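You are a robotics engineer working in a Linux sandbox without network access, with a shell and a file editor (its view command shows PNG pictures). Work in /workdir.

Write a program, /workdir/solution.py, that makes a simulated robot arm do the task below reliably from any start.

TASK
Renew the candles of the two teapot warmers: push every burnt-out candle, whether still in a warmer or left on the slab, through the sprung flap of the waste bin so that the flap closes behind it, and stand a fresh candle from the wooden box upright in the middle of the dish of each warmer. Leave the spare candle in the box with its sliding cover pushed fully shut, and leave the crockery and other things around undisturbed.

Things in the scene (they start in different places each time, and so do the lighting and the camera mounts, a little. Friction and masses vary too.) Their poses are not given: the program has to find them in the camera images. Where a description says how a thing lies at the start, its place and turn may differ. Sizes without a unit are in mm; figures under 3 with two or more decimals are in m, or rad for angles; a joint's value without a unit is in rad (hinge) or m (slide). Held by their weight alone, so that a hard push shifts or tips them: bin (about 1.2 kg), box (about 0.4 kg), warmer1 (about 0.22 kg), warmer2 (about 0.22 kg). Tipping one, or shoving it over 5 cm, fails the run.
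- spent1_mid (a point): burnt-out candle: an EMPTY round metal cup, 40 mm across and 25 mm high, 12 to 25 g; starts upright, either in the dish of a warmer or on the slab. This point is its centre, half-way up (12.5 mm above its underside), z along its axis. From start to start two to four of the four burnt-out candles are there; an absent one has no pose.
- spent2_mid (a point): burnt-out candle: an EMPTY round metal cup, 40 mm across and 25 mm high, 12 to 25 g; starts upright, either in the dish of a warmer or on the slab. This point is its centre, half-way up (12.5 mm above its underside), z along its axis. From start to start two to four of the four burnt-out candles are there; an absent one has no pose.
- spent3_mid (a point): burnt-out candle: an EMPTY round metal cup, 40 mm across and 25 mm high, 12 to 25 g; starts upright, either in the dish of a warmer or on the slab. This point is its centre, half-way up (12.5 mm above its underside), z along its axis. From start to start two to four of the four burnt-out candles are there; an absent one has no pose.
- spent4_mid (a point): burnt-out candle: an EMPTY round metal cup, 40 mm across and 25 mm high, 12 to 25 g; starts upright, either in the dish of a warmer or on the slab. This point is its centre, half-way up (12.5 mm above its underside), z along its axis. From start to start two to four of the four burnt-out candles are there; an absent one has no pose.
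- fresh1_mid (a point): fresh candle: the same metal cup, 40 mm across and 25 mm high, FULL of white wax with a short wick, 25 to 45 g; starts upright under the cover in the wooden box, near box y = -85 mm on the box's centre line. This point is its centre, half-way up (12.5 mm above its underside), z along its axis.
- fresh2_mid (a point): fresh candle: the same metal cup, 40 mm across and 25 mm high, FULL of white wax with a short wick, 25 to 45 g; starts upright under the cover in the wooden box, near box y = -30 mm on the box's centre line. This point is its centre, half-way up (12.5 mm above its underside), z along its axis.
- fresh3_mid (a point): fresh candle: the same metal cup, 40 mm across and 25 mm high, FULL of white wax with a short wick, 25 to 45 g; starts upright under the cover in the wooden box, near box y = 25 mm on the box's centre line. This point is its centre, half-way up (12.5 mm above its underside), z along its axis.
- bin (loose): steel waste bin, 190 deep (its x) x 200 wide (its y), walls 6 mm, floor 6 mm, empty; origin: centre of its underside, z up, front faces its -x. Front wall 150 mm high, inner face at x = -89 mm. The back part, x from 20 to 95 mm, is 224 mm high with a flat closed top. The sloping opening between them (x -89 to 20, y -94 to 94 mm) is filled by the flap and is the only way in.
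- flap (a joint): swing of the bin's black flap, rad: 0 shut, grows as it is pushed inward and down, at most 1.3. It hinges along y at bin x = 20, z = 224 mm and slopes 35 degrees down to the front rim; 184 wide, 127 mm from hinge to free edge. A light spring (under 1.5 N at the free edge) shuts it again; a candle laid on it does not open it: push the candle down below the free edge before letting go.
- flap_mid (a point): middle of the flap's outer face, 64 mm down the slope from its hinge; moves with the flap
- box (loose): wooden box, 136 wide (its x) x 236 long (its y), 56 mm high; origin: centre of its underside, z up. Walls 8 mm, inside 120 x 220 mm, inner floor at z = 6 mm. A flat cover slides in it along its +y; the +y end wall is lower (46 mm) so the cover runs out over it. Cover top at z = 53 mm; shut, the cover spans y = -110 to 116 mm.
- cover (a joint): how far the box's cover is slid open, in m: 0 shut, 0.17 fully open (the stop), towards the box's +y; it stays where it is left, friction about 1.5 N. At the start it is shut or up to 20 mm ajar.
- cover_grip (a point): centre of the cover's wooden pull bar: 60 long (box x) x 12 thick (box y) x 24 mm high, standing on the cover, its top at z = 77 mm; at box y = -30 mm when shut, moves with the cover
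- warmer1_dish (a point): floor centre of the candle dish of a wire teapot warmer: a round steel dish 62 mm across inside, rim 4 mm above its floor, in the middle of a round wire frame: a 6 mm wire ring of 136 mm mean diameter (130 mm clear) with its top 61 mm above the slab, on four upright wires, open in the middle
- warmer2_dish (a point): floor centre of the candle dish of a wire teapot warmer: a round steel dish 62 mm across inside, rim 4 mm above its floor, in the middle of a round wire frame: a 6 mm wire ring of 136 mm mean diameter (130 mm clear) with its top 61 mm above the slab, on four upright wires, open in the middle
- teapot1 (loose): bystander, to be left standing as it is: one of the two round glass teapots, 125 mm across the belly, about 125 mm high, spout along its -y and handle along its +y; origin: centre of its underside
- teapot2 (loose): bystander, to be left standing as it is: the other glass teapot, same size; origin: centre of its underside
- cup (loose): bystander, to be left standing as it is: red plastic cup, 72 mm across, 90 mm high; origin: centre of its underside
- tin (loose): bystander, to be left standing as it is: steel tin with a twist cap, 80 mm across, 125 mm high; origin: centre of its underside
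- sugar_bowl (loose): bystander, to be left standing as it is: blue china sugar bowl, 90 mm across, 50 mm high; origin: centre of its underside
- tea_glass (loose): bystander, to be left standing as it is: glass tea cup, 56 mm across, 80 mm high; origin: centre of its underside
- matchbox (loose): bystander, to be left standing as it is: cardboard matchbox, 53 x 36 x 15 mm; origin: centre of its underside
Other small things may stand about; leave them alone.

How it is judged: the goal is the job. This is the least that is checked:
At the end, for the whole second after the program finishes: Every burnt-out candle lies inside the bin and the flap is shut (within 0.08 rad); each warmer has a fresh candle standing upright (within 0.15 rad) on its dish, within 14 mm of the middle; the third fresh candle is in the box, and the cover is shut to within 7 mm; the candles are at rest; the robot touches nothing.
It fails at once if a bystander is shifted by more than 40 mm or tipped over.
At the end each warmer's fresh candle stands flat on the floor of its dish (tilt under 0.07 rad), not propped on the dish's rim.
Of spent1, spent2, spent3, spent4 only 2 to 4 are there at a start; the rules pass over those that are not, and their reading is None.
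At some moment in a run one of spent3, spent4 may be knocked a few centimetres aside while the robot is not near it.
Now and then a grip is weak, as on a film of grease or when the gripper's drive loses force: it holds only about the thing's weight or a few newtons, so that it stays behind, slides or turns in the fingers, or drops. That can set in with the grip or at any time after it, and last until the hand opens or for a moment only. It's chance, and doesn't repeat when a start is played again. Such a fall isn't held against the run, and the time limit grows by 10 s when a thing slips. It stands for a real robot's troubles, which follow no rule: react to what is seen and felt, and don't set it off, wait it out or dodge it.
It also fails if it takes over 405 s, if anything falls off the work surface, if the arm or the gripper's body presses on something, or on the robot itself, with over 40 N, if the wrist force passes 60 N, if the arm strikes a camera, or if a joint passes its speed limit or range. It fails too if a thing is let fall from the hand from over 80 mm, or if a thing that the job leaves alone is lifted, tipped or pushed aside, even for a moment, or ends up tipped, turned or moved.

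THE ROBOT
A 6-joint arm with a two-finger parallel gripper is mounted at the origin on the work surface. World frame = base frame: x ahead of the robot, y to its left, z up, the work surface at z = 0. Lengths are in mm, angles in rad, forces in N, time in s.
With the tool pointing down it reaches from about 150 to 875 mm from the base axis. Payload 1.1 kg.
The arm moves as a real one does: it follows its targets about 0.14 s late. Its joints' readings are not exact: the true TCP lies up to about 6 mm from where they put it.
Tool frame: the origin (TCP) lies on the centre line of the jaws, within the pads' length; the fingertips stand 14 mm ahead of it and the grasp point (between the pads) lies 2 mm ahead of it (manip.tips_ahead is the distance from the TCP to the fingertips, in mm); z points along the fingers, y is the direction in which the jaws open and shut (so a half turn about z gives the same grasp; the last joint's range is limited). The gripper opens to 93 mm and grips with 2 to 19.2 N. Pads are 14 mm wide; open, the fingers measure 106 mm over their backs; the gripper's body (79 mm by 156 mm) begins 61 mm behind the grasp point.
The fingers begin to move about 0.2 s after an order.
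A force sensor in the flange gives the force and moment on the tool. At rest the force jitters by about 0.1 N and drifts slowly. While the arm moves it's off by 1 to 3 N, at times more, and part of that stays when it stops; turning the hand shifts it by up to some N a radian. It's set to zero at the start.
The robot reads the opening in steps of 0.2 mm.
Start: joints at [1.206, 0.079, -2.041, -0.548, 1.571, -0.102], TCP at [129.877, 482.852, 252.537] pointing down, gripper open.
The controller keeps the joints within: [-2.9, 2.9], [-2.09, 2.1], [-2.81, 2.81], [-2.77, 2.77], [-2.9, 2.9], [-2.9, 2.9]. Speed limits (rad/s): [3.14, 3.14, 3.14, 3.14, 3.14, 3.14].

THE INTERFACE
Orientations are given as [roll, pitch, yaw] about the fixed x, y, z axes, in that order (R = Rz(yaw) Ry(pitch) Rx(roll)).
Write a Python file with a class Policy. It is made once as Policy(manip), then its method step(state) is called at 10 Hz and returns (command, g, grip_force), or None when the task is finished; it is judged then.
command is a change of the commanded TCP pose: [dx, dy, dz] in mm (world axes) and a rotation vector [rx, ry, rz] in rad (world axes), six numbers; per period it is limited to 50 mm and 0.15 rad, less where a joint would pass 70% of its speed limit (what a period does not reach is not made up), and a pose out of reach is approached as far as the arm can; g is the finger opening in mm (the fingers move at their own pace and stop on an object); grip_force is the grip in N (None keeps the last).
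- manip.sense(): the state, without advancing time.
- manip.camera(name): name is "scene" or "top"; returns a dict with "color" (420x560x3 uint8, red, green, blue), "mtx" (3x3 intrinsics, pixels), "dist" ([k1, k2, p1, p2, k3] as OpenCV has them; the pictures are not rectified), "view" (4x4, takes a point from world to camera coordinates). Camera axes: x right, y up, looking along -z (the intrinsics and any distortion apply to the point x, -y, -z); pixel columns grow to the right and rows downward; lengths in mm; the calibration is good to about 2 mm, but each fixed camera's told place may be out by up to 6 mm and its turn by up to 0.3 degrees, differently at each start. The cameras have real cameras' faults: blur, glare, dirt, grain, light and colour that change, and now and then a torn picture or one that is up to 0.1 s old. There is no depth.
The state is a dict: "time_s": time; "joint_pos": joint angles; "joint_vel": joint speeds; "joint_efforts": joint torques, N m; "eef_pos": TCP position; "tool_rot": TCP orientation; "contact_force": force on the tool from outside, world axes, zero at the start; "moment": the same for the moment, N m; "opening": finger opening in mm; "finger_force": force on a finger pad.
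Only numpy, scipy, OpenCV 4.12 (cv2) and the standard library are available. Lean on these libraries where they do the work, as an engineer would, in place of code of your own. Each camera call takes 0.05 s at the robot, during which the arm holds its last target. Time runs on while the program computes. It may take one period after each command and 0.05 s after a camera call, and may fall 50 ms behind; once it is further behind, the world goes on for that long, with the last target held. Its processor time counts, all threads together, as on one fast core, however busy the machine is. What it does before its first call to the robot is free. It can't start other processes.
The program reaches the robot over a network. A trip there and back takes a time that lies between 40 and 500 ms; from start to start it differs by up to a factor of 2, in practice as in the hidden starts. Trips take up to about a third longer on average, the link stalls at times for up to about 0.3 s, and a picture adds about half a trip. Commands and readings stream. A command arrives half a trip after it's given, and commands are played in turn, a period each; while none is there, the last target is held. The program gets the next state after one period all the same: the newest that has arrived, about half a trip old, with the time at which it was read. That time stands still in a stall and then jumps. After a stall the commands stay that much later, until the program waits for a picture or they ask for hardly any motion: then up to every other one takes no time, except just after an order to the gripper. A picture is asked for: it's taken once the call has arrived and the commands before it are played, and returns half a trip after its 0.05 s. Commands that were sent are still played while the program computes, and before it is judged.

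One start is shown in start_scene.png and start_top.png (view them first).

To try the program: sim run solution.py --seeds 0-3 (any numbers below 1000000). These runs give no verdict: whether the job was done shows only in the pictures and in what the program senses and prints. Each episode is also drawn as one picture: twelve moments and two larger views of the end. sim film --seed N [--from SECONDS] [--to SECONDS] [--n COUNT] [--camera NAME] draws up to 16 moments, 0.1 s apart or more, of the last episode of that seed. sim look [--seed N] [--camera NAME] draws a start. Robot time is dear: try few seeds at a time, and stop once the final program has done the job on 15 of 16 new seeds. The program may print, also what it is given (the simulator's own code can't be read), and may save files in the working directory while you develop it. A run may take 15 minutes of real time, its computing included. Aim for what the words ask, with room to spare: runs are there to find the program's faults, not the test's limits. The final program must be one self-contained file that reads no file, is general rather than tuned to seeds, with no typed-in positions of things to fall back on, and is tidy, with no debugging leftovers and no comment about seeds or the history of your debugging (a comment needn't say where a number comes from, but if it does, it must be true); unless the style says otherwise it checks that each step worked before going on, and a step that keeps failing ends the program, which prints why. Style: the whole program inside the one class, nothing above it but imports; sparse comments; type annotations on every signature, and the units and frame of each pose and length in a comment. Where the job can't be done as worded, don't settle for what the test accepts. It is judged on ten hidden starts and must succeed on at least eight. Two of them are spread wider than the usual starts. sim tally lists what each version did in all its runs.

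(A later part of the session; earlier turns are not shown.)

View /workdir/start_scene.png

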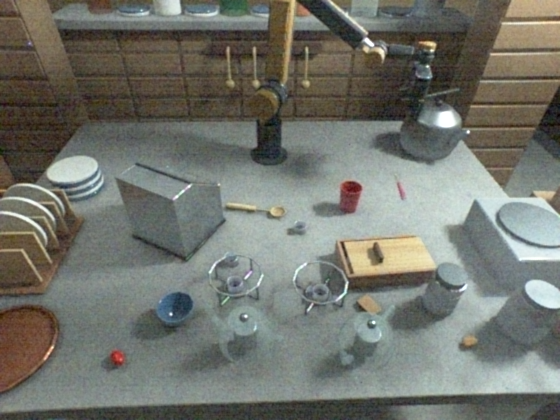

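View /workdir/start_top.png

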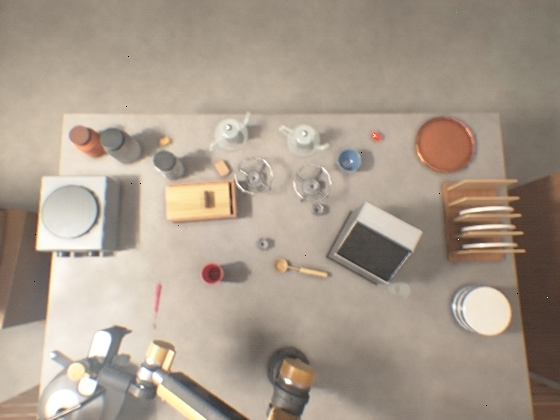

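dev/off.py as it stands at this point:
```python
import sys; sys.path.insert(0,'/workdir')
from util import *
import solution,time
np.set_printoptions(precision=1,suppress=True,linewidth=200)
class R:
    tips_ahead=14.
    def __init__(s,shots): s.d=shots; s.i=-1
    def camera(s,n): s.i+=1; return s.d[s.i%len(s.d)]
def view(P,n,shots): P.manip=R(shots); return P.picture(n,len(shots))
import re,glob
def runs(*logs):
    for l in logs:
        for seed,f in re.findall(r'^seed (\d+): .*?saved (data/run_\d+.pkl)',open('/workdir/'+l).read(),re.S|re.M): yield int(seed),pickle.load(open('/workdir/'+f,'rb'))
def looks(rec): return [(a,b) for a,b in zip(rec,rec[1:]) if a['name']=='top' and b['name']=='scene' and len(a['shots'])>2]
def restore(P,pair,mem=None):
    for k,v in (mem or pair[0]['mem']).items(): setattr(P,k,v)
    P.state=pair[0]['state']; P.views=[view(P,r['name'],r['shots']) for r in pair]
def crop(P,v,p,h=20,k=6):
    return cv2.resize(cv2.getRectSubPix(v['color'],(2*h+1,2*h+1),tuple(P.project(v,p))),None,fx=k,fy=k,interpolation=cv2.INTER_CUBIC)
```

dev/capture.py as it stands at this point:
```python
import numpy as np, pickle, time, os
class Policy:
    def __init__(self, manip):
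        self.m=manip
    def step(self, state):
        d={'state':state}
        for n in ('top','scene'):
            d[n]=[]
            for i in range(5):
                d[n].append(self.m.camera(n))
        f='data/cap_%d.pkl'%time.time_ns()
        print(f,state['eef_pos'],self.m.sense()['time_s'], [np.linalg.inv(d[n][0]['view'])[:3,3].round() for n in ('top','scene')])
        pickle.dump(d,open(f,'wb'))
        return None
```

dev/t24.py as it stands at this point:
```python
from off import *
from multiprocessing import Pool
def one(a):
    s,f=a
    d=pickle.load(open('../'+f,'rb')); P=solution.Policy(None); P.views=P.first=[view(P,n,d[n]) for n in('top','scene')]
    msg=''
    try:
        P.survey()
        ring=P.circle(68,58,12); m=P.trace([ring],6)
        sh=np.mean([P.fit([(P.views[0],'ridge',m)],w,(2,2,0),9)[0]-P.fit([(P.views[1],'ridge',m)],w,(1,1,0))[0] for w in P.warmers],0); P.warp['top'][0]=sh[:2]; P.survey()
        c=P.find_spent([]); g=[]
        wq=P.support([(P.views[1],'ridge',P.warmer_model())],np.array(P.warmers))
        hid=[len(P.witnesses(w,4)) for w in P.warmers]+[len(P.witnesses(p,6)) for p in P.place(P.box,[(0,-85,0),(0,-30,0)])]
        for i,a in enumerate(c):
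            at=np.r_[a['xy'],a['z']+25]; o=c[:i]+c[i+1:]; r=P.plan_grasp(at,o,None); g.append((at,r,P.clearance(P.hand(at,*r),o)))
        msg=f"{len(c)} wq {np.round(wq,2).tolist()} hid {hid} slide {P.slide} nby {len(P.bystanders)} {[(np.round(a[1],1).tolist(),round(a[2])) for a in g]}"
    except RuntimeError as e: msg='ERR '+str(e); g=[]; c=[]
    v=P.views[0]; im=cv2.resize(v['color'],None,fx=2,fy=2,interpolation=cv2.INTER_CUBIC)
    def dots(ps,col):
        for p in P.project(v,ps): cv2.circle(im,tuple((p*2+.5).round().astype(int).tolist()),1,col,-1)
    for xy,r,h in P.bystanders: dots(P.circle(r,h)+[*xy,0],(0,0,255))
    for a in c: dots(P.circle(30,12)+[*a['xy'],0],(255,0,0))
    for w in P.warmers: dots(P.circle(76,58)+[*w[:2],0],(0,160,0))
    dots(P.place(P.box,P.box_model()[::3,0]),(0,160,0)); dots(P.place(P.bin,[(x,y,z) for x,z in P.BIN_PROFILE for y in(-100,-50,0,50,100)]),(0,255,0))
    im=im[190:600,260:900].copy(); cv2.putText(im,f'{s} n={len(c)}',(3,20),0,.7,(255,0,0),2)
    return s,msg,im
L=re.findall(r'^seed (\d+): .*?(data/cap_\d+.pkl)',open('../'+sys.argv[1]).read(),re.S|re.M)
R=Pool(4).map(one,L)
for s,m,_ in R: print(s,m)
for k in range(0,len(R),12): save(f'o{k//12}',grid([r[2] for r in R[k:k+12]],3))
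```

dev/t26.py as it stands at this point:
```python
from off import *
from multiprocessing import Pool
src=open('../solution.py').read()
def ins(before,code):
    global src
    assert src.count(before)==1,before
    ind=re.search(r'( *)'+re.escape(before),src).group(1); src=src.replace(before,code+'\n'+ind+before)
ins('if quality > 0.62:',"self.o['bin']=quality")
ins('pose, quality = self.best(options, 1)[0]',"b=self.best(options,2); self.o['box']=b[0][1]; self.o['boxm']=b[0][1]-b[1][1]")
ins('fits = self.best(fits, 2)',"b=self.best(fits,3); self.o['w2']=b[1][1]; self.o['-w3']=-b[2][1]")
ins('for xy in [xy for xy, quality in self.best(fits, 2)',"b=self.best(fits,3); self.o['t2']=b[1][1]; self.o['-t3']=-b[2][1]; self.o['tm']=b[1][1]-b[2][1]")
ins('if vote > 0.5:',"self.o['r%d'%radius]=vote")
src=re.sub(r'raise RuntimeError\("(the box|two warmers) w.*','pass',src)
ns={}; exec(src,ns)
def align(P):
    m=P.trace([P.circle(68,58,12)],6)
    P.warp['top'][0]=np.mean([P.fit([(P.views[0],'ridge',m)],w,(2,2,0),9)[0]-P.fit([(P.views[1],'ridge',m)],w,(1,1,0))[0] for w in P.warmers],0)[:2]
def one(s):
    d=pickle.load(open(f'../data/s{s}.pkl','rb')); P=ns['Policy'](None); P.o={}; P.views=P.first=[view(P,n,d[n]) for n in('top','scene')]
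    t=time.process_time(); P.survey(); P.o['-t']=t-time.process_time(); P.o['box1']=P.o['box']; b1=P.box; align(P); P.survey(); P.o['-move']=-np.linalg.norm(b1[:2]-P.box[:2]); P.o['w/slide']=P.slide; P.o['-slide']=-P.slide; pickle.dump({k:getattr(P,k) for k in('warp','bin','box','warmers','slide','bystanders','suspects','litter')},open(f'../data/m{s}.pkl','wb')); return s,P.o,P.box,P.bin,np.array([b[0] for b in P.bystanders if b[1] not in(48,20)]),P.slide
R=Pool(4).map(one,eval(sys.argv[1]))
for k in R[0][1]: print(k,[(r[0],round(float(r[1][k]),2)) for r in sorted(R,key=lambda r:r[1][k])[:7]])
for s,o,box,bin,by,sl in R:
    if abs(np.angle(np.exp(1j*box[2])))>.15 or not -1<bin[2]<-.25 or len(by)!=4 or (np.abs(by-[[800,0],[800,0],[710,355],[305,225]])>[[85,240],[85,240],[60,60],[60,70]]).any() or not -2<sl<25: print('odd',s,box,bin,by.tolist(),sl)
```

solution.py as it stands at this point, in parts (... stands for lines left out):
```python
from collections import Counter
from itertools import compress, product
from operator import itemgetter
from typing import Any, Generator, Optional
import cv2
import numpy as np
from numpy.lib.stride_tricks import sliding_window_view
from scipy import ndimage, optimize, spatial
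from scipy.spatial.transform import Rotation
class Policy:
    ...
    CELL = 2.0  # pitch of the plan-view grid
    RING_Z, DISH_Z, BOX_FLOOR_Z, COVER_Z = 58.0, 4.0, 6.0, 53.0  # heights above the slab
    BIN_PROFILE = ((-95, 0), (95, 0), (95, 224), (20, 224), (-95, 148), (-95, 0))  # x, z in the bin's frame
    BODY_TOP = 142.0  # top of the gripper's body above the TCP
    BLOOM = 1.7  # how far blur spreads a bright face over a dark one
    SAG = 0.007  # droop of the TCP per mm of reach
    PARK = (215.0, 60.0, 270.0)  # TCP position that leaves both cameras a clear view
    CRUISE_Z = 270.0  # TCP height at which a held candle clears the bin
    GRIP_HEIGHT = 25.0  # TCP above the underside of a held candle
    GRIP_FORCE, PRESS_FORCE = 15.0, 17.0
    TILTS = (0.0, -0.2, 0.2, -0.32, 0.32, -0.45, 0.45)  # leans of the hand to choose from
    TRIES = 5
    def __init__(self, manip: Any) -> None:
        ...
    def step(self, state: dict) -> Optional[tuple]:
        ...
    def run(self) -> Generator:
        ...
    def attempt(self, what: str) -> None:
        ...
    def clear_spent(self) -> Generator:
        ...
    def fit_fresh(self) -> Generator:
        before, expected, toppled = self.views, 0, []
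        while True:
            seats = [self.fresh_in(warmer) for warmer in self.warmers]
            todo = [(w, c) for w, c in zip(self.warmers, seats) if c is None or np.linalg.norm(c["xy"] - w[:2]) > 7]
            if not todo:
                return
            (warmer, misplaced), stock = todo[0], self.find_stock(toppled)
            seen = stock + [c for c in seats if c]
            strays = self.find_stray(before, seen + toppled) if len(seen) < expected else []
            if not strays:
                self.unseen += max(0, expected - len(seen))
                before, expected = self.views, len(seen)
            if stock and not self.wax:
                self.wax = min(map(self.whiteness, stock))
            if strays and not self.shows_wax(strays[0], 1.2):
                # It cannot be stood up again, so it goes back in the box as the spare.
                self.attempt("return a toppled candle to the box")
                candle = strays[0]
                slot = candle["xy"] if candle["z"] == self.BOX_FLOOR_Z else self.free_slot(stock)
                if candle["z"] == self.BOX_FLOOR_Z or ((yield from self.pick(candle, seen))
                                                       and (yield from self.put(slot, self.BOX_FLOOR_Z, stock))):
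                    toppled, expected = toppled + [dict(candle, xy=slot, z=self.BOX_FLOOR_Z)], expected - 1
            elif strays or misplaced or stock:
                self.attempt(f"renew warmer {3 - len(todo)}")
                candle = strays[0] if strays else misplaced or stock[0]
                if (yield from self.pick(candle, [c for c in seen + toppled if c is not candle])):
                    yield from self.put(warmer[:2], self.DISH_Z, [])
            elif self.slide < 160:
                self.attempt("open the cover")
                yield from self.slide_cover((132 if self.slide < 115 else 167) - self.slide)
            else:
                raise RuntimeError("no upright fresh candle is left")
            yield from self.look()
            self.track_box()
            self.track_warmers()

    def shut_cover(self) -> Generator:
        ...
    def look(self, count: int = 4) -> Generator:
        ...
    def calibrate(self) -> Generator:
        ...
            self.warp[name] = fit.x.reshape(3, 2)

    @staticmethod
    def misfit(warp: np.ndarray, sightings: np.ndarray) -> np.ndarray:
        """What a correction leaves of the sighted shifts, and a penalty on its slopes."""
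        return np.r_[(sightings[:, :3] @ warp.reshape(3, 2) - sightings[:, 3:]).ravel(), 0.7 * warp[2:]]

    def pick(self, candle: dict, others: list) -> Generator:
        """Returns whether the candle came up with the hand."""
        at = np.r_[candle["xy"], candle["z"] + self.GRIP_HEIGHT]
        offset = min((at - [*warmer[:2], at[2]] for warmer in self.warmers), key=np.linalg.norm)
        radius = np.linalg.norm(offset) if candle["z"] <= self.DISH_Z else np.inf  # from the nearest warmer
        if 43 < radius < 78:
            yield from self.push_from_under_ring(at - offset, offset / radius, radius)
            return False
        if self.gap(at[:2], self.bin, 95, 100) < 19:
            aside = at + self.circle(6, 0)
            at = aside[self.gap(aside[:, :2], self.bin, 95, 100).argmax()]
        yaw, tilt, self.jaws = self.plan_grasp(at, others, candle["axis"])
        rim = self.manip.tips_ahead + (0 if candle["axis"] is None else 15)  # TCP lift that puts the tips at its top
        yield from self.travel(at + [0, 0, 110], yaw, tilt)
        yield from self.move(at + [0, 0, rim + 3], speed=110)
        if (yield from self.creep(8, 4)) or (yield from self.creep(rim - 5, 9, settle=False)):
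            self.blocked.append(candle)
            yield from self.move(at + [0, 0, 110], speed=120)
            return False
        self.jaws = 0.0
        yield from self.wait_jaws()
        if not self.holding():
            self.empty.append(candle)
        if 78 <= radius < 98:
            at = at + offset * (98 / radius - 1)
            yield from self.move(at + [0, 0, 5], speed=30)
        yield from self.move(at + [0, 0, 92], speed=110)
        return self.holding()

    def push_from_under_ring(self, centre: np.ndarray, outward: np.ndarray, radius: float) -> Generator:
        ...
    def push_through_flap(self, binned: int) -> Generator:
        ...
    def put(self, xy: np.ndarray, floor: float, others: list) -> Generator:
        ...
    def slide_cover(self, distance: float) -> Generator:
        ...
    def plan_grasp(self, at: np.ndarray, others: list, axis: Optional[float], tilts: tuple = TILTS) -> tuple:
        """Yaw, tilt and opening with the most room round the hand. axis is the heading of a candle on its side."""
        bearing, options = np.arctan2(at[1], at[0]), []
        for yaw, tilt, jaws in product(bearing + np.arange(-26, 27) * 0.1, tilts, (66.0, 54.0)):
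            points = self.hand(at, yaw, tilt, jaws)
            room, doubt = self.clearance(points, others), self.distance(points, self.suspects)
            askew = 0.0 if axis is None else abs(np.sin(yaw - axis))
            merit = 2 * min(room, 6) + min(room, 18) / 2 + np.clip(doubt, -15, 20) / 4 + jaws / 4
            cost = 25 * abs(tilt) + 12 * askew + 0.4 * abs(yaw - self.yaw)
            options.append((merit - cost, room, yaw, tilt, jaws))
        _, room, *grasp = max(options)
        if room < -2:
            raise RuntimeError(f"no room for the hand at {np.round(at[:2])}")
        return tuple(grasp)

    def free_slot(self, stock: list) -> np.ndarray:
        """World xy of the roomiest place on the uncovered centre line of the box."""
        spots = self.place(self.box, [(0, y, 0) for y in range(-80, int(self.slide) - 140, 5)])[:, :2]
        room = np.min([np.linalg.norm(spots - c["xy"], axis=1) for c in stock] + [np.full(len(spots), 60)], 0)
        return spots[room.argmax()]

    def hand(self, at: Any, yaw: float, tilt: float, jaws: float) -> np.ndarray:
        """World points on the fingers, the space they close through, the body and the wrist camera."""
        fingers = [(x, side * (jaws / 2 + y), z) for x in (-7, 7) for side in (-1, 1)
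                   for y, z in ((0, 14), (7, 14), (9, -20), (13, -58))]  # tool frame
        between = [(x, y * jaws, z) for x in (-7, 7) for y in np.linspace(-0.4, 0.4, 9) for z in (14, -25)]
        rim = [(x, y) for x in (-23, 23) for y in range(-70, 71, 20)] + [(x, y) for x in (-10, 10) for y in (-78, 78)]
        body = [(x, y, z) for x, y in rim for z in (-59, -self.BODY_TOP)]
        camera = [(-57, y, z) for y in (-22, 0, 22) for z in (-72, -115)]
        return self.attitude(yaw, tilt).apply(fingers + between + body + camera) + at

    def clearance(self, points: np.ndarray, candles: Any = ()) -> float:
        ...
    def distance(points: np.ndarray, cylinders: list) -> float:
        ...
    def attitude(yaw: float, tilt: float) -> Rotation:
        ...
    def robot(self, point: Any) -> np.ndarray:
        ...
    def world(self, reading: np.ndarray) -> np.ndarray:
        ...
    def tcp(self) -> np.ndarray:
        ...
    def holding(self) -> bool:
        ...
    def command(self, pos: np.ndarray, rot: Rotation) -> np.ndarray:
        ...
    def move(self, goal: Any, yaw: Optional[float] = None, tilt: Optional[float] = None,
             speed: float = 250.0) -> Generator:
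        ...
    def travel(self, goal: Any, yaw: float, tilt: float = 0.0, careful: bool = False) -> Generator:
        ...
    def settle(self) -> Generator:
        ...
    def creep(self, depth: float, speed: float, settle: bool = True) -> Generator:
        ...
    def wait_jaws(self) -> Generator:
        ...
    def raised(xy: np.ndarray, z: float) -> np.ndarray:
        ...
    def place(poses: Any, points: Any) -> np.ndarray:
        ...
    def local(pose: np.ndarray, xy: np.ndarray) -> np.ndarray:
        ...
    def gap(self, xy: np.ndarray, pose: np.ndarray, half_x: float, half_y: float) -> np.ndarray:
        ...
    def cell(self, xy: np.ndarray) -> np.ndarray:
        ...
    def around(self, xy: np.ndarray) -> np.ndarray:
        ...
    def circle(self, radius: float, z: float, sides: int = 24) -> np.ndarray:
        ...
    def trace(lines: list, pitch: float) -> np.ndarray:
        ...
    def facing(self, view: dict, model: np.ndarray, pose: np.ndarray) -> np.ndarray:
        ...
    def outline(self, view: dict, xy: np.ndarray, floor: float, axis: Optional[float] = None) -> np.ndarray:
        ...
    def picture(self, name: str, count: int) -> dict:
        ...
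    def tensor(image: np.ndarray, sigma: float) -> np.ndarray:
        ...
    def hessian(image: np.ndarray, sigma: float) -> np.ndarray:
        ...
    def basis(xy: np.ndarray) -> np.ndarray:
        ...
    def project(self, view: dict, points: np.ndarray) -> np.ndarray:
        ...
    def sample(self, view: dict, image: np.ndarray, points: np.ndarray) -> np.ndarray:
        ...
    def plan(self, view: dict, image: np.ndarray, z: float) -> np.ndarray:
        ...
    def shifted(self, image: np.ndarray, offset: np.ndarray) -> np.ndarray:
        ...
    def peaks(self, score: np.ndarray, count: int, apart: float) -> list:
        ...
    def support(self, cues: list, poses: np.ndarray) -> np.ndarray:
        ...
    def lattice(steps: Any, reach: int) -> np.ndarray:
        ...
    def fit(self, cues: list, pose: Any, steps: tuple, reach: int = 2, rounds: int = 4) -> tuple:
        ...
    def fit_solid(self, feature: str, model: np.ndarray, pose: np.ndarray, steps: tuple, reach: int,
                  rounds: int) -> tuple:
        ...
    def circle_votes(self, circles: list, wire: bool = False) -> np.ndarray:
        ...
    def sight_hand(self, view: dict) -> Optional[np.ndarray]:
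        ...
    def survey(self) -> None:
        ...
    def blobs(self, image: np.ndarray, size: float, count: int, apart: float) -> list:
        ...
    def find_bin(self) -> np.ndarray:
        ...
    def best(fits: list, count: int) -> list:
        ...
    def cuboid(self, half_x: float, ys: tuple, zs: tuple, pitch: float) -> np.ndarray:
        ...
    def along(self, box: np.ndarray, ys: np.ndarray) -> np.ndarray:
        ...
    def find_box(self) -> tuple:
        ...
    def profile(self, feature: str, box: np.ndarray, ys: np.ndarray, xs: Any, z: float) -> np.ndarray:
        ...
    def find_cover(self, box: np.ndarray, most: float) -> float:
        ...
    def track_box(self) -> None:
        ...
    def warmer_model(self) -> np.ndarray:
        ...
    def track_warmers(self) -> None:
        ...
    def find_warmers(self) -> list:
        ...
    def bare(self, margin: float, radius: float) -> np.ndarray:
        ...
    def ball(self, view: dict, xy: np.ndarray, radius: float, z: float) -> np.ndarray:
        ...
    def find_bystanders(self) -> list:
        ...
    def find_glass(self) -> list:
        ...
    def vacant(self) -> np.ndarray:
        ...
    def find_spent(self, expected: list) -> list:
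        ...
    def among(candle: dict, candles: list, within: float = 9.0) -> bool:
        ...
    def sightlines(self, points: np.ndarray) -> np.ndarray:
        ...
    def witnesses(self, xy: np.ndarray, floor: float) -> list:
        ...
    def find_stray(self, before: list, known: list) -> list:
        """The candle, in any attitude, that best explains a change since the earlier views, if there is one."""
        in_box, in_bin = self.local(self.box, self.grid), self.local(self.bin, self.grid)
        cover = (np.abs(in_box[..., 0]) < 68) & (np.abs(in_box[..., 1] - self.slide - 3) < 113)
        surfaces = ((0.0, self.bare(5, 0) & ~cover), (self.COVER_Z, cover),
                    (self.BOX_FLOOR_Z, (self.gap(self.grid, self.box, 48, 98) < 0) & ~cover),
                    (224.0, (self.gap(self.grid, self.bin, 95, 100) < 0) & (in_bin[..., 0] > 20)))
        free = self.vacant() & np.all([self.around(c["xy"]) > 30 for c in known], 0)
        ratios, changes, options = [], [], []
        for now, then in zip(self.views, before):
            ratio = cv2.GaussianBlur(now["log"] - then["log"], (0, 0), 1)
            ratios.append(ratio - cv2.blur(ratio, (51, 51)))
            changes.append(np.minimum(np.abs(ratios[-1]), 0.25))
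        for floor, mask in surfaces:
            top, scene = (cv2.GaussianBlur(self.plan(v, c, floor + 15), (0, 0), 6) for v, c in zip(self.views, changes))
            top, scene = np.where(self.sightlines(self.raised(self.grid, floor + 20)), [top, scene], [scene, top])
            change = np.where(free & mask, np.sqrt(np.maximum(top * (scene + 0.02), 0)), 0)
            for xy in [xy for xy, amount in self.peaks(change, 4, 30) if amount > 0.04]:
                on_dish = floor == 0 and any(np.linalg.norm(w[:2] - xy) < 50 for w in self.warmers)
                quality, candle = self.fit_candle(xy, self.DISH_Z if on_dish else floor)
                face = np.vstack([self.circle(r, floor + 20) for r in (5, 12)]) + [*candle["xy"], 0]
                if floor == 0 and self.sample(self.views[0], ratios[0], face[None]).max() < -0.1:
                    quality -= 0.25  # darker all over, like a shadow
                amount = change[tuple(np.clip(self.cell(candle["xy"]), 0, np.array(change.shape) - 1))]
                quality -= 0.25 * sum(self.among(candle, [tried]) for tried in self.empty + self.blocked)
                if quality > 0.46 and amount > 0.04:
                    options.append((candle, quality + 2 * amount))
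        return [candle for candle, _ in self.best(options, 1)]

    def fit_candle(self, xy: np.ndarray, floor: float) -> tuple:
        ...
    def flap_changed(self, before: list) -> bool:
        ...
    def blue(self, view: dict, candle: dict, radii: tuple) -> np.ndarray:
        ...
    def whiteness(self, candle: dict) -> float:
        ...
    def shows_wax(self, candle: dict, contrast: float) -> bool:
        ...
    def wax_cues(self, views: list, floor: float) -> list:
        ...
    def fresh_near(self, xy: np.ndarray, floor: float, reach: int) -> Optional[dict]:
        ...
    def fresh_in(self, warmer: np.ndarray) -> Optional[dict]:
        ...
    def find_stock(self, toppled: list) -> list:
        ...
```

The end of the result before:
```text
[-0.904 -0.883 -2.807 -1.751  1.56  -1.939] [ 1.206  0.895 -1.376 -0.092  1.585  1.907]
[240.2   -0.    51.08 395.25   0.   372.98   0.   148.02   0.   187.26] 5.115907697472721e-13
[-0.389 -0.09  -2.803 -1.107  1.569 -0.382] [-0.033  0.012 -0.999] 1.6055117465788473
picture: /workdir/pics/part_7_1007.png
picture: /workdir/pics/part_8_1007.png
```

```bash
cd /workdir/dev; cat > t38.py <<'E'
from off import *
from scipy.spatial.transform import Rotation as Ro
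ims=[]
def chain(q):
    er=np.array([np.cos(q[0]),np.sin(q[0]),0]); et=np.array([-er[1],er[0],0]); ez=np.array([0,0,1.]); a2=q[1]; a3=a2-q[2]; a4=a3+q[3]; d=lambda a:er*np.sin(a)+ez*np.cos(a)
    j2=ez*240.2+et*51.08; j3=j2+395.25*d(a2); j4=j3+373*d(a3); return j2,j3,j4,j4+148*d(a4),et,er
for seed,(rec,track) in runs('r8.log'):
    if seed not in(275,203): continue
    P=solution.Policy(None); restore(P,looks(rec)[-1]); cal=[r for r in rec if len(r['shots'])==2]
    for r in cal[2:6]:
        v=view(P,r['name'],r['shots']); j2,j3,j4,j6,et,er=chain(r['state']['joint_pos']); a=crop(P,v,j4,70,3.3); c0=P.project(v,j4)
        def dots(ps,col):
            for u in P.project(v,np.array(ps)): cv2.circle(a,tuple(((u-c0+70.5)*3.3).astype(int).tolist()),2,col,-1)
        dots(np.r_[np.linspace(j3,j4,20),np.linspace(j4,j6,8)],(0,0,255)); dots([j4+et*k for k in range(-120,61,20)],(255,0,0))
        for off in(0,-60): dots([j4+et*off+40*(er*np.cos(t)+np.array([0,0,np.sin(t)])) for t in np.arange(16)*np.pi/8],(0,200,0))
        ims.append(a); print(j4,j6)
save('o0',grid(ims,4))
E
python3 t38.py
```

View /workdir/pics/o0.png

View /workdir/pics/part_7_1007.png

```text
[399.6 179.1 315.8] [540.8 223.4 315.8]
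[399.6 179.1 315.8] [540.8 223.4 315.8]
[467.5 -16.3 316. ] [613.9 -37.6 316. ]
[467.5 -16.3 316. ] [613.9 -37.6 316. ]
[334.9 234.4 315.7] [465.8 303.5 315.7]
[334.9 234.4 315.7] [465.8 303.5 315.7]
[516.5 -79.  316.5] [ 659.9 -115.6  316.5]
[516.5 -79.  316.5] [ 659.9 -115.6  316.5]
```

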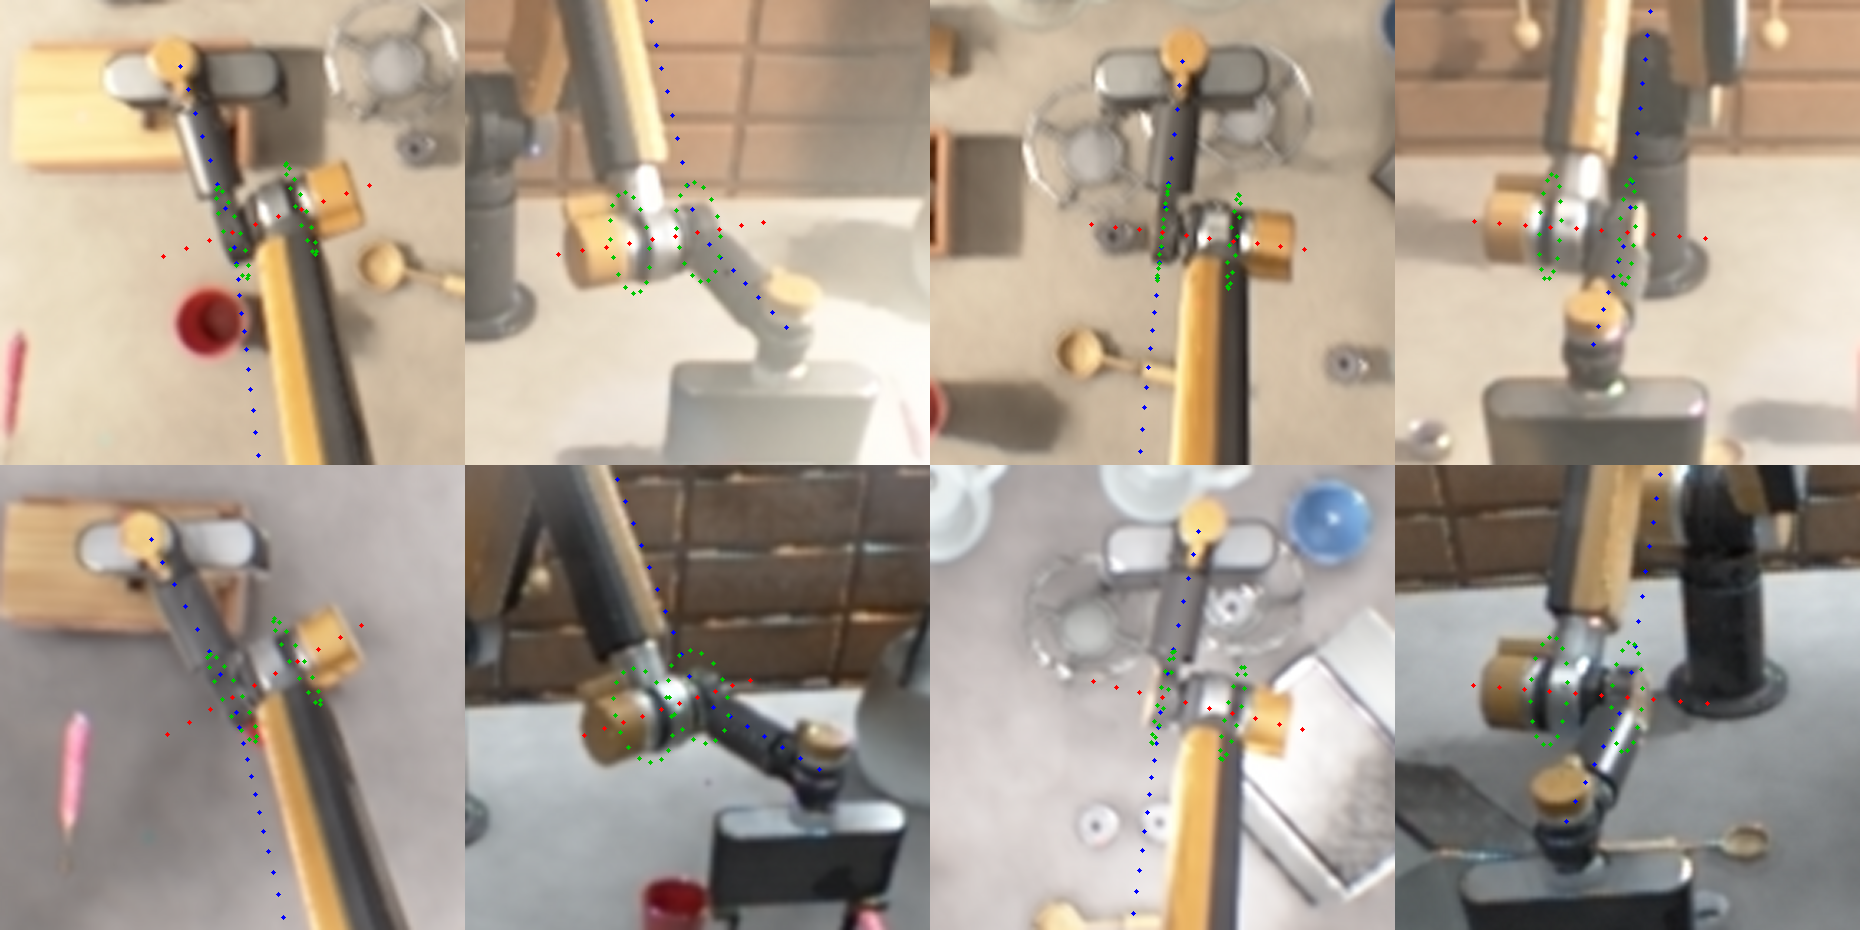

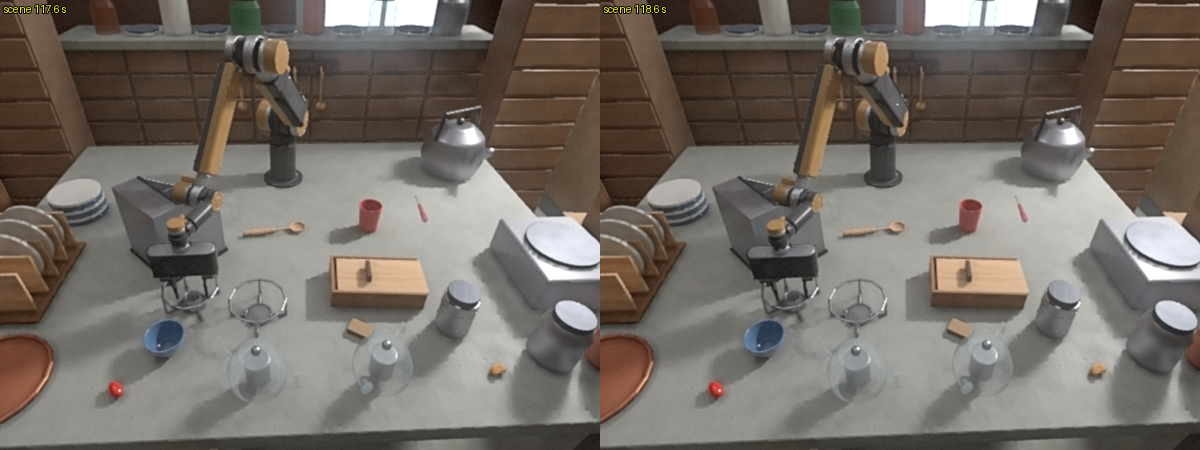

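```bash
cd /workdir && python3 - <<'E'
s=open('solution.py').read()
def rep(a,b):
    global s
    assert s.count(a)==1,(s.count(a),a)
    s=s.replace(a,b)
rep('''        """World points on the fingers, the space they close through, the body and the wrist camera."""''',
'''        """World points on the fingers, the space they close through, the body, the wrist camera and the wrist."""''')
rep('''        return self.attitude(yaw, tilt).apply(fingers + between + body + camera) + at
''','''        turn = self.attitude(yaw, tilt)
        return np.r_[turn.apply(fingers + between + body + camera) + at, self.wrist(at, turn.apply([0, 0, 1]))]

    def wrist(self, at: Any, pointing: np.ndarray) -> np.ndarray:
        """World points under the wrist link and the fourth joint's motor, which can hang lower than the bin's top."""
        head = at - self.HEAD * pointing
        heading = np.arctan2(head[1], head[0]) - np.arcsin(self.ARM_OFFSET / np.hypot(*head[:2]))
        ahead, left, up = Rotation.from_euler("z", heading).as_matrix().T
        link = np.cross(pointing, left)
        joint = head - self.WRIST_LINK * link / np.linalg.norm(link)
        arc = self.circle(37, 0, 12)[6:, :2] @ [ahead, up]
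        motor = (joint + arc + np.linspace(-116, 24, 8)[:, None, None] * left).reshape(-1, 3)
        return np.r_[motor, *(np.linspace(joint, head, 6) + side * left - 22 * up for side in (-20, 20))]
''')
rep('''    BLOOM =''','''    HEAD, WRIST_LINK = 187.0, 148.0  # from the TCP back to the wrist link, and along that to the fourth joint
    ARM_OFFSET = 51.0  # the wrist link's plane lies this far left of the base axis
    BLOOM =''')
rep('''    def pick(self, candle: dict, others: list) -> Generator:''','''    def pick(self, candle: dict, others: list, tilts: tuple = TILTS) -> Generator:''')
rep('self.plan_grasp(at, others, candle["axis"])','self.plan_grasp(at, others, candle["axis"], tilts)')
rep('''                if (yield from self.pick(candle, [c for c in seen + toppled if c is not candle])):
''','''                others = [c for c in seen + toppled if c is not candle]
                if (yield from self.pick(candle, others, self.seating_tilts(warmer))):
''')
rep('''    def free_slot(''','''    def seating_tilts(self, warmer: np.ndarray) -> tuple:
        """Leans with which the hand has about the most room at the dish. A candle is set down as it was gripped."""
        at, rooms = np.r_[warmer[:2], self.DISH_Z + self.GRIP_HEIGHT], {}
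        for tilt, yaw in product(self.TILTS, np.arctan2(at[1], at[0]) + self.YAWS[::2]):
            rooms[tilt] = max(rooms.get(tilt, -np.inf), self.clearance(self.hand(at, yaw, tilt, 54)))
        return tuple(tilt for tilt, room in rooms.items() if room >= min(12, max(rooms.values())))

    def free_slot(''')
rep('''        bearing, options = np.arctan2(at[1], at[0]), []
        for yaw, tilt, jaws in product(bearing + np.arange(-26, 27) * 0.1, tilts, (66.0, 54.0)):''','''        options = []
        for yaw, tilt, jaws in product(np.arctan2(at[1], at[0]) + self.YAWS, tilts, (66.0, 54.0)):''')
rep('''    TRIES = 5''','''    YAWS = np.arange(-26, 27) * 0.1  # headings of the hand to choose from, about its bearing from the base
    TRIES = 5''')
rep('return np.r_[motor, *(np.linspace(joint, head, 6) + side * left - 22 * up for side in (-20, 20))]',
    'return np.vstack([motor] + [np.linspace(joint, head, 6) + side * left - 22 * up for side in (-20, 20)])')
open('solution.py','w').write(s)
E
sim run dev/capture.py --seeds 1005,1007 > cap4.log; cd dev; python3 - <<'E'
import re,shutil
for s,f in re.findall(r'^seed (\d+): .*?(data/cap_\d+.pkl)',open('../cap4.log').read(),re.S|re.M): shutil.move('../'+f,f'../data/s{s}.pkl')
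E
OMP_NUM_THREADS=1 python3 t26.py '[1005,1007]' >/dev/null
cat > t39.py <<'E'
from off import *
from multiprocessing import Pool
from scipy.spatial.transform import Rotation as Ro
def one(s):
    d=pickle.load(open(f'../data/s{s}.pkl','rb')); P=solution.Policy(None); P.__dict__.update(pickle.load(open(f'../data/m{s}.pkl','rb'))); P.views=[view(P,n,d[n]) for n in('top','scene')]
    c=P.find_spent([]); o=[]
    def g(at,oth,tl=P.TILTS):
        try: r=P.plan_grasp(at,oth,None,tl); return r,round(P.clearance(P.hand(at,*r),oth))
        except RuntimeError: return (0,9,0),-99
    for i,a in enumerate(c):
        at=np.r_[a['xy'],a['z']+25]; r,room=g(at,c[i+1:]); w=round(P.clearance(P.wrist(at,np.array([0,0,-1.]))))
        if r[1] or room<8 or w<15: o.append(f'spent {at[:2]} wrist0 {w} -> {np.round(r,2).tolist()} room {room}')
    P.slide=125; st=[dict(xy=p[:2],z=6) for p in P.place(P.box,[(0,-85,0),(0,-30,0)])]
    for wm in P.warmers:
        at=np.r_[wm[:2],29]; w=round(P.clearance(P.wrist(at,np.array([0,0,-1.])))); tl=P.seating_tilts(wm)
        if w<15 or 0 not in tl:
            for k in(0,1):
                r,room=g(np.r_[st[k]['xy'],31],st[1-k:2-k] if k else [],tl); r2,room2=g(at,[],(r[1],)); o.append(f'dish {at[:2]} wrist0 {w} {tl} box{k} {np.round(r,2).tolist()} {room} put {np.round(r2,2).tolist()} {room2}')
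    if s==1007: o.append(str([(z,round(P.clearance(P.wrist(np.r_[min(P.warmers,key=lambda w:w[1])[:2],z],np.array([0,0,-1.]))))) for z in(29,40,50,60,70,80)]))
    if s==1005: o.append(str(c))
    return s,o
for s,o in Pool(4).map(one,eval(sys.argv[1])):
    for l in o: print(s,l)
P=solution.Policy(None); e=[]
for seed,(rec,track) in runs('r4.log'):
  for st,_,_ in track[::20]:
    q=st['joint_pos']; er=np.array([np.cos(q[0]),np.sin(q[0]),0]); et=np.array([-er[1],er[0],0]); ez=np.array([0,0,1.]); d=lambda a:er*np.sin(a)+ez*np.cos(a)
    j4=ez*240.2+et*51.08+395.25*d(q[1])+373*d(q[1]-q[2]); w=P.wrist(st['eef_pos'],Ro.from_euler('xyz',st['tool_rot']).apply([0,0,1])); e.append(np.linalg.norm(w[56]+20*et+22*ez-j4))
print('J4 err',max(e))
E
OMP_NUM_THREADS=1 python3 t39.py '[1005,1007,*range(16),*range(200,300)]'
```

View /workdir/pics/film_162_1005.png

```text
1005 [{'xy': array([402., 160.]), 'z': 0.0, 'axis': None}, {'xy': array([ 399., -168.]), 'z': 0.0, 'axis': None}, {'xy': array([610.5, 120.5]), 'z': 4.0, 'axis': None}]
1007 spent [ 619.5 -235.5] wrist0 -65 -> [-0.46, 0.45, 66.0] room 1
1007 dish [ 618.4 -236.5] wrist0 -64 (0.45,) box0 [1.46, 0.45, 66.0] 11 put [-0.47, 0.45, 66.0] 1
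1007 dish [ 618.4 -236.5] wrist0 -64 (0.45,) box1 [1.54, 0.45, 66.0] 17 put [-0.47, 0.45, 66.0] 1
1007 [(29, -64), (40, -56), (50, -36), (60, -16), (70, 4), (80, 24)]
3 spent [ 638. -178.] wrist0 1 -> [0.33, 0.45, 66.0] room 15
3 dish [ 651.4 -176.2] wrist0 -15 (-0.32, 0.32, -0.45, 0.45) box0 [1.49, 0.32, 66.0] 14 put [0.94, 0.32, 66.0] 15
3 dish [ 651.4 -176.2] wrist0 -15 (-0.32, 0.32, -0.45, 0.45) box1 [1.48, 0.32, 66.0] 18 put [0.94, 0.32, 66.0] 15
12 spent [ 645.5 -241. ] wrist0 -24 -> [1.04, 0.32, 66.0] room 17
12 dish [ 643.6 -247.7] wrist0 -28 (-0.32, 0.32, -0.45, 0.45) box0 [-1.69, 0.32, 66.0] 10 put [0.63, 0.32, 66.0] 17
12 dish [ 643.6 -247.7] wrist0 -28 (-0.32, 0.32, -0.45, 0.45) box1 [-1.62, -0.32, 66.0] 17 put [-2.57, -0.32, 66.0] 17
205 dish [ 656.9 -229.4] wrist0 9 (-0.2, 0.2, -0.32, 0.32, -0.45, 0.45) box0 [1.47, 0.2, 66.0] 15 put [0.56, 0.2, 66.0] 16
205 dish [ 656.9 -229.4] wrist0 9 (-0.2, 0.2, -0.32, 0.32, -0.45, 0.45) box1 [1.45, 0.2, 66.0] 18 put [0.56, 0.2, 66.0] 16
223 spent [ 664.  -121.5] wrist0 8 -> [-0.28, 0.0, 66.0] room 8
223 dish [ 667.2 -114.9] wrist0 14 (0.0, -0.2, 0.2, -0.32, 0.32, -0.45, 0.45) box0 [-1.53, 0.0, 66.0] 18 put [-0.27, 0.0, 66.0] 14
223 dish [ 667.2 -114.9] wrist0 14 (0.0, -0.2, 0.2, -0.32, 0.32, -0.45, 0.45) box1 [-1.06, 0.0, 66.0] 19 put [-0.27, 0.0, 66.0] 14
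229 spent [ 669.5 -147.5] wrist0 3 -> [-0.02, 0.2, 66.0] room 20
229 dish [ 671.7 -150.2] wrist0 3 (-0.2, 0.2, -0.32, 0.32, -0.45, 0.45) box0 [1.54, 0.2, 66.0] 15 put [-0.02, 0.2, 66.0] 22
229 dish [ 671.7 -150.2] wrist0 3 (-0.2, 0.2, -0.32, 0.32, -0.45, 0.45) box1 [1.52, -0.2, 66.0] 18 put [-2.42, -0.2, 66.0] 22
238 spent [ 638.5 -141. ] wrist0 13 -> [-0.02, 0.0, 66.0] room 13
238 dish [ 645.5 -142.9] wrist0 10 (-0.2, 0.2, -0.32, 0.32, -0.45, 0.45) box0 [1.52, 0.2, 66.0] 15 put [0.28, 0.2, 66.0] 22
238 dish [ 645.5 -142.9] wrist0 10 (-0.2, 0.2, -0.32, 0.32, -0.45, 0.45) box1 [1.51, 0.2, 66.0] 18 put [0.28, 0.2, 66.0] 22
244 spent [ 449. -183.] wrist0 80 -> [0.81, 0.0, 66.0] room 5
246 spent [ 685.5 -233.5] wrist0 12 -> [-0.03, 0.0, 66.0] room 12
255 spent [ 685.5 -185. ] wrist0 6 -> [0.04, 0.0, 66.0] room 6
255 dish [ 684.  -180.8] wrist0 10 (-0.32, 0.32, -0.45, 0.45) box0 [-1.46, -0.32, 66.0] 13 put [-2.16, -0.32, 66.0] 16
255 dish [ 684.  -180.8] wrist0 10 (-0.32, 0.32, -0.45, 0.45) box1 [-1.47, 0.32, 66.0] 18 put [0.94, 0.32, 66.0] 16
257 spent [ 665.5 -141. ] wrist0 7 -> [0.19, 0.0, 66.0] room 7
257 dish [ 667.9 -139.4] wrist0 9 (-0.2, 0.2, -0.32, 0.32, -0.45, 0.45) box0 [1.63, -0.2, 66.0] 12 put [-0.31, -0.2, 66.0] 7
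257 dish [ 667.9 -139.4] wrist0 9 (-0.2, 0.2, -0.32, 0.32, -0.45, 0.45) box1 [-1.57, -0.2, 66.0] 18 put [-0.31, -0.2, 66.0] 7
264 spent [ 683.5 -214.5] wrist0 -10 -> [0.4, 0.2, 66.0] room 19
264 dish [ 683.5 -216.9] wrist0 -11 (-0.2, 0.2, -0.32, 0.32, -0.45, 0.45) box0 [-1.47, -0.2, 66.0] 15 put [-2.11, -0.2, 66.0] 18
264 dish [ 683.5 -216.9] wrist0 -11 (-0.2, 0.2, -0.32, 0.32, -0.45, 0.45) box1 [-1.5, -0.2, 66.0] 18 put [-2.11, -0.2, 66.0] 18
270 spent [ 663.  -251.5] wrist0 -4 -> [0.34, 0.45, 66.0] room 18
270 dish [ 666.4 -254. ] wrist0 -10 (-0.45, 0.45) box0 [1.5, 0.45, 66.0] 12 put [0.44, 0.45, 66.0] 20
270 dish [ 666.4 -254. ] wrist0 -10 (-0.45, 0.45) box1 [-1.61, -0.45, 66.0] 18 put [-1.86, -0.45, 66.0] 16
275 spent [ 660.  -194.5] wrist0 -70 -> [-0.29, 0.45, 66.0] room 1
275 dish [ 669.1 -197.6] wrist0 -72 (0.45,) box0 [1.51, 0.45, 66.0] 12 put [-0.39, 0.45, 66.0] 1
275 dish [ 669.1 -197.6] wrist0 -72 (0.45,) box1 [1.48, 0.45, 66.0] 18 put [-0.39, 0.45, 66.0] 1
285 spent [ 687.  -226.5] wrist0 -35 -> [0.38, 0.45, 66.0] room 20
285 dish [ 688.2 -224.6] wrist0 -33 (-0.32, 0.32, -0.45, 0.45) box0 [1.63, 0.32, 66.0] 14 put [0.58, 0.32, 66.0] 13
285 dish [ 688.2 -224.6] wrist0 -33 (-0.32, 0.32, -0.45, 0.45) box1 [1.62, 0.32, 66.0] 18 put [0.58, 0.32, 66.0] 13
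291 dish [ 632.1 -174.3] wrist0 -1 (-0.2, 0.2, -0.32, 0.32, -0.45, 0.45) box0 [1.47, 0.2, 66.0] 15 put [0.63, 0.2, 66.0] 13
291 dish [ 632.1 -174.3] wrist0 -1 (-0.2, 0.2, -0.32, 0.32, -0.45, 0.45) box1 [1.44, 0.2, 66.0] 18 put [0.63, 0.2, 66.0] 13
299 dish [650.9 -60. ] wrist0 11 (-0.2, 0.2, -0.32, 0.32, -0.45, 0.45) box0 [-1.66, -0.2, 66.0] 15 put [-1.09, -0.2, 66.0] 13
299 dish [650.9 -60. ] wrist0 11 (-0.2, 0.2, -0.32, 0.32, -0.45, 0.45) box1 [-1.68, 0.2, 66.0] 18 put [2.01, 0.2, 66.0] 13
J4 err 0.2646213403153697
```

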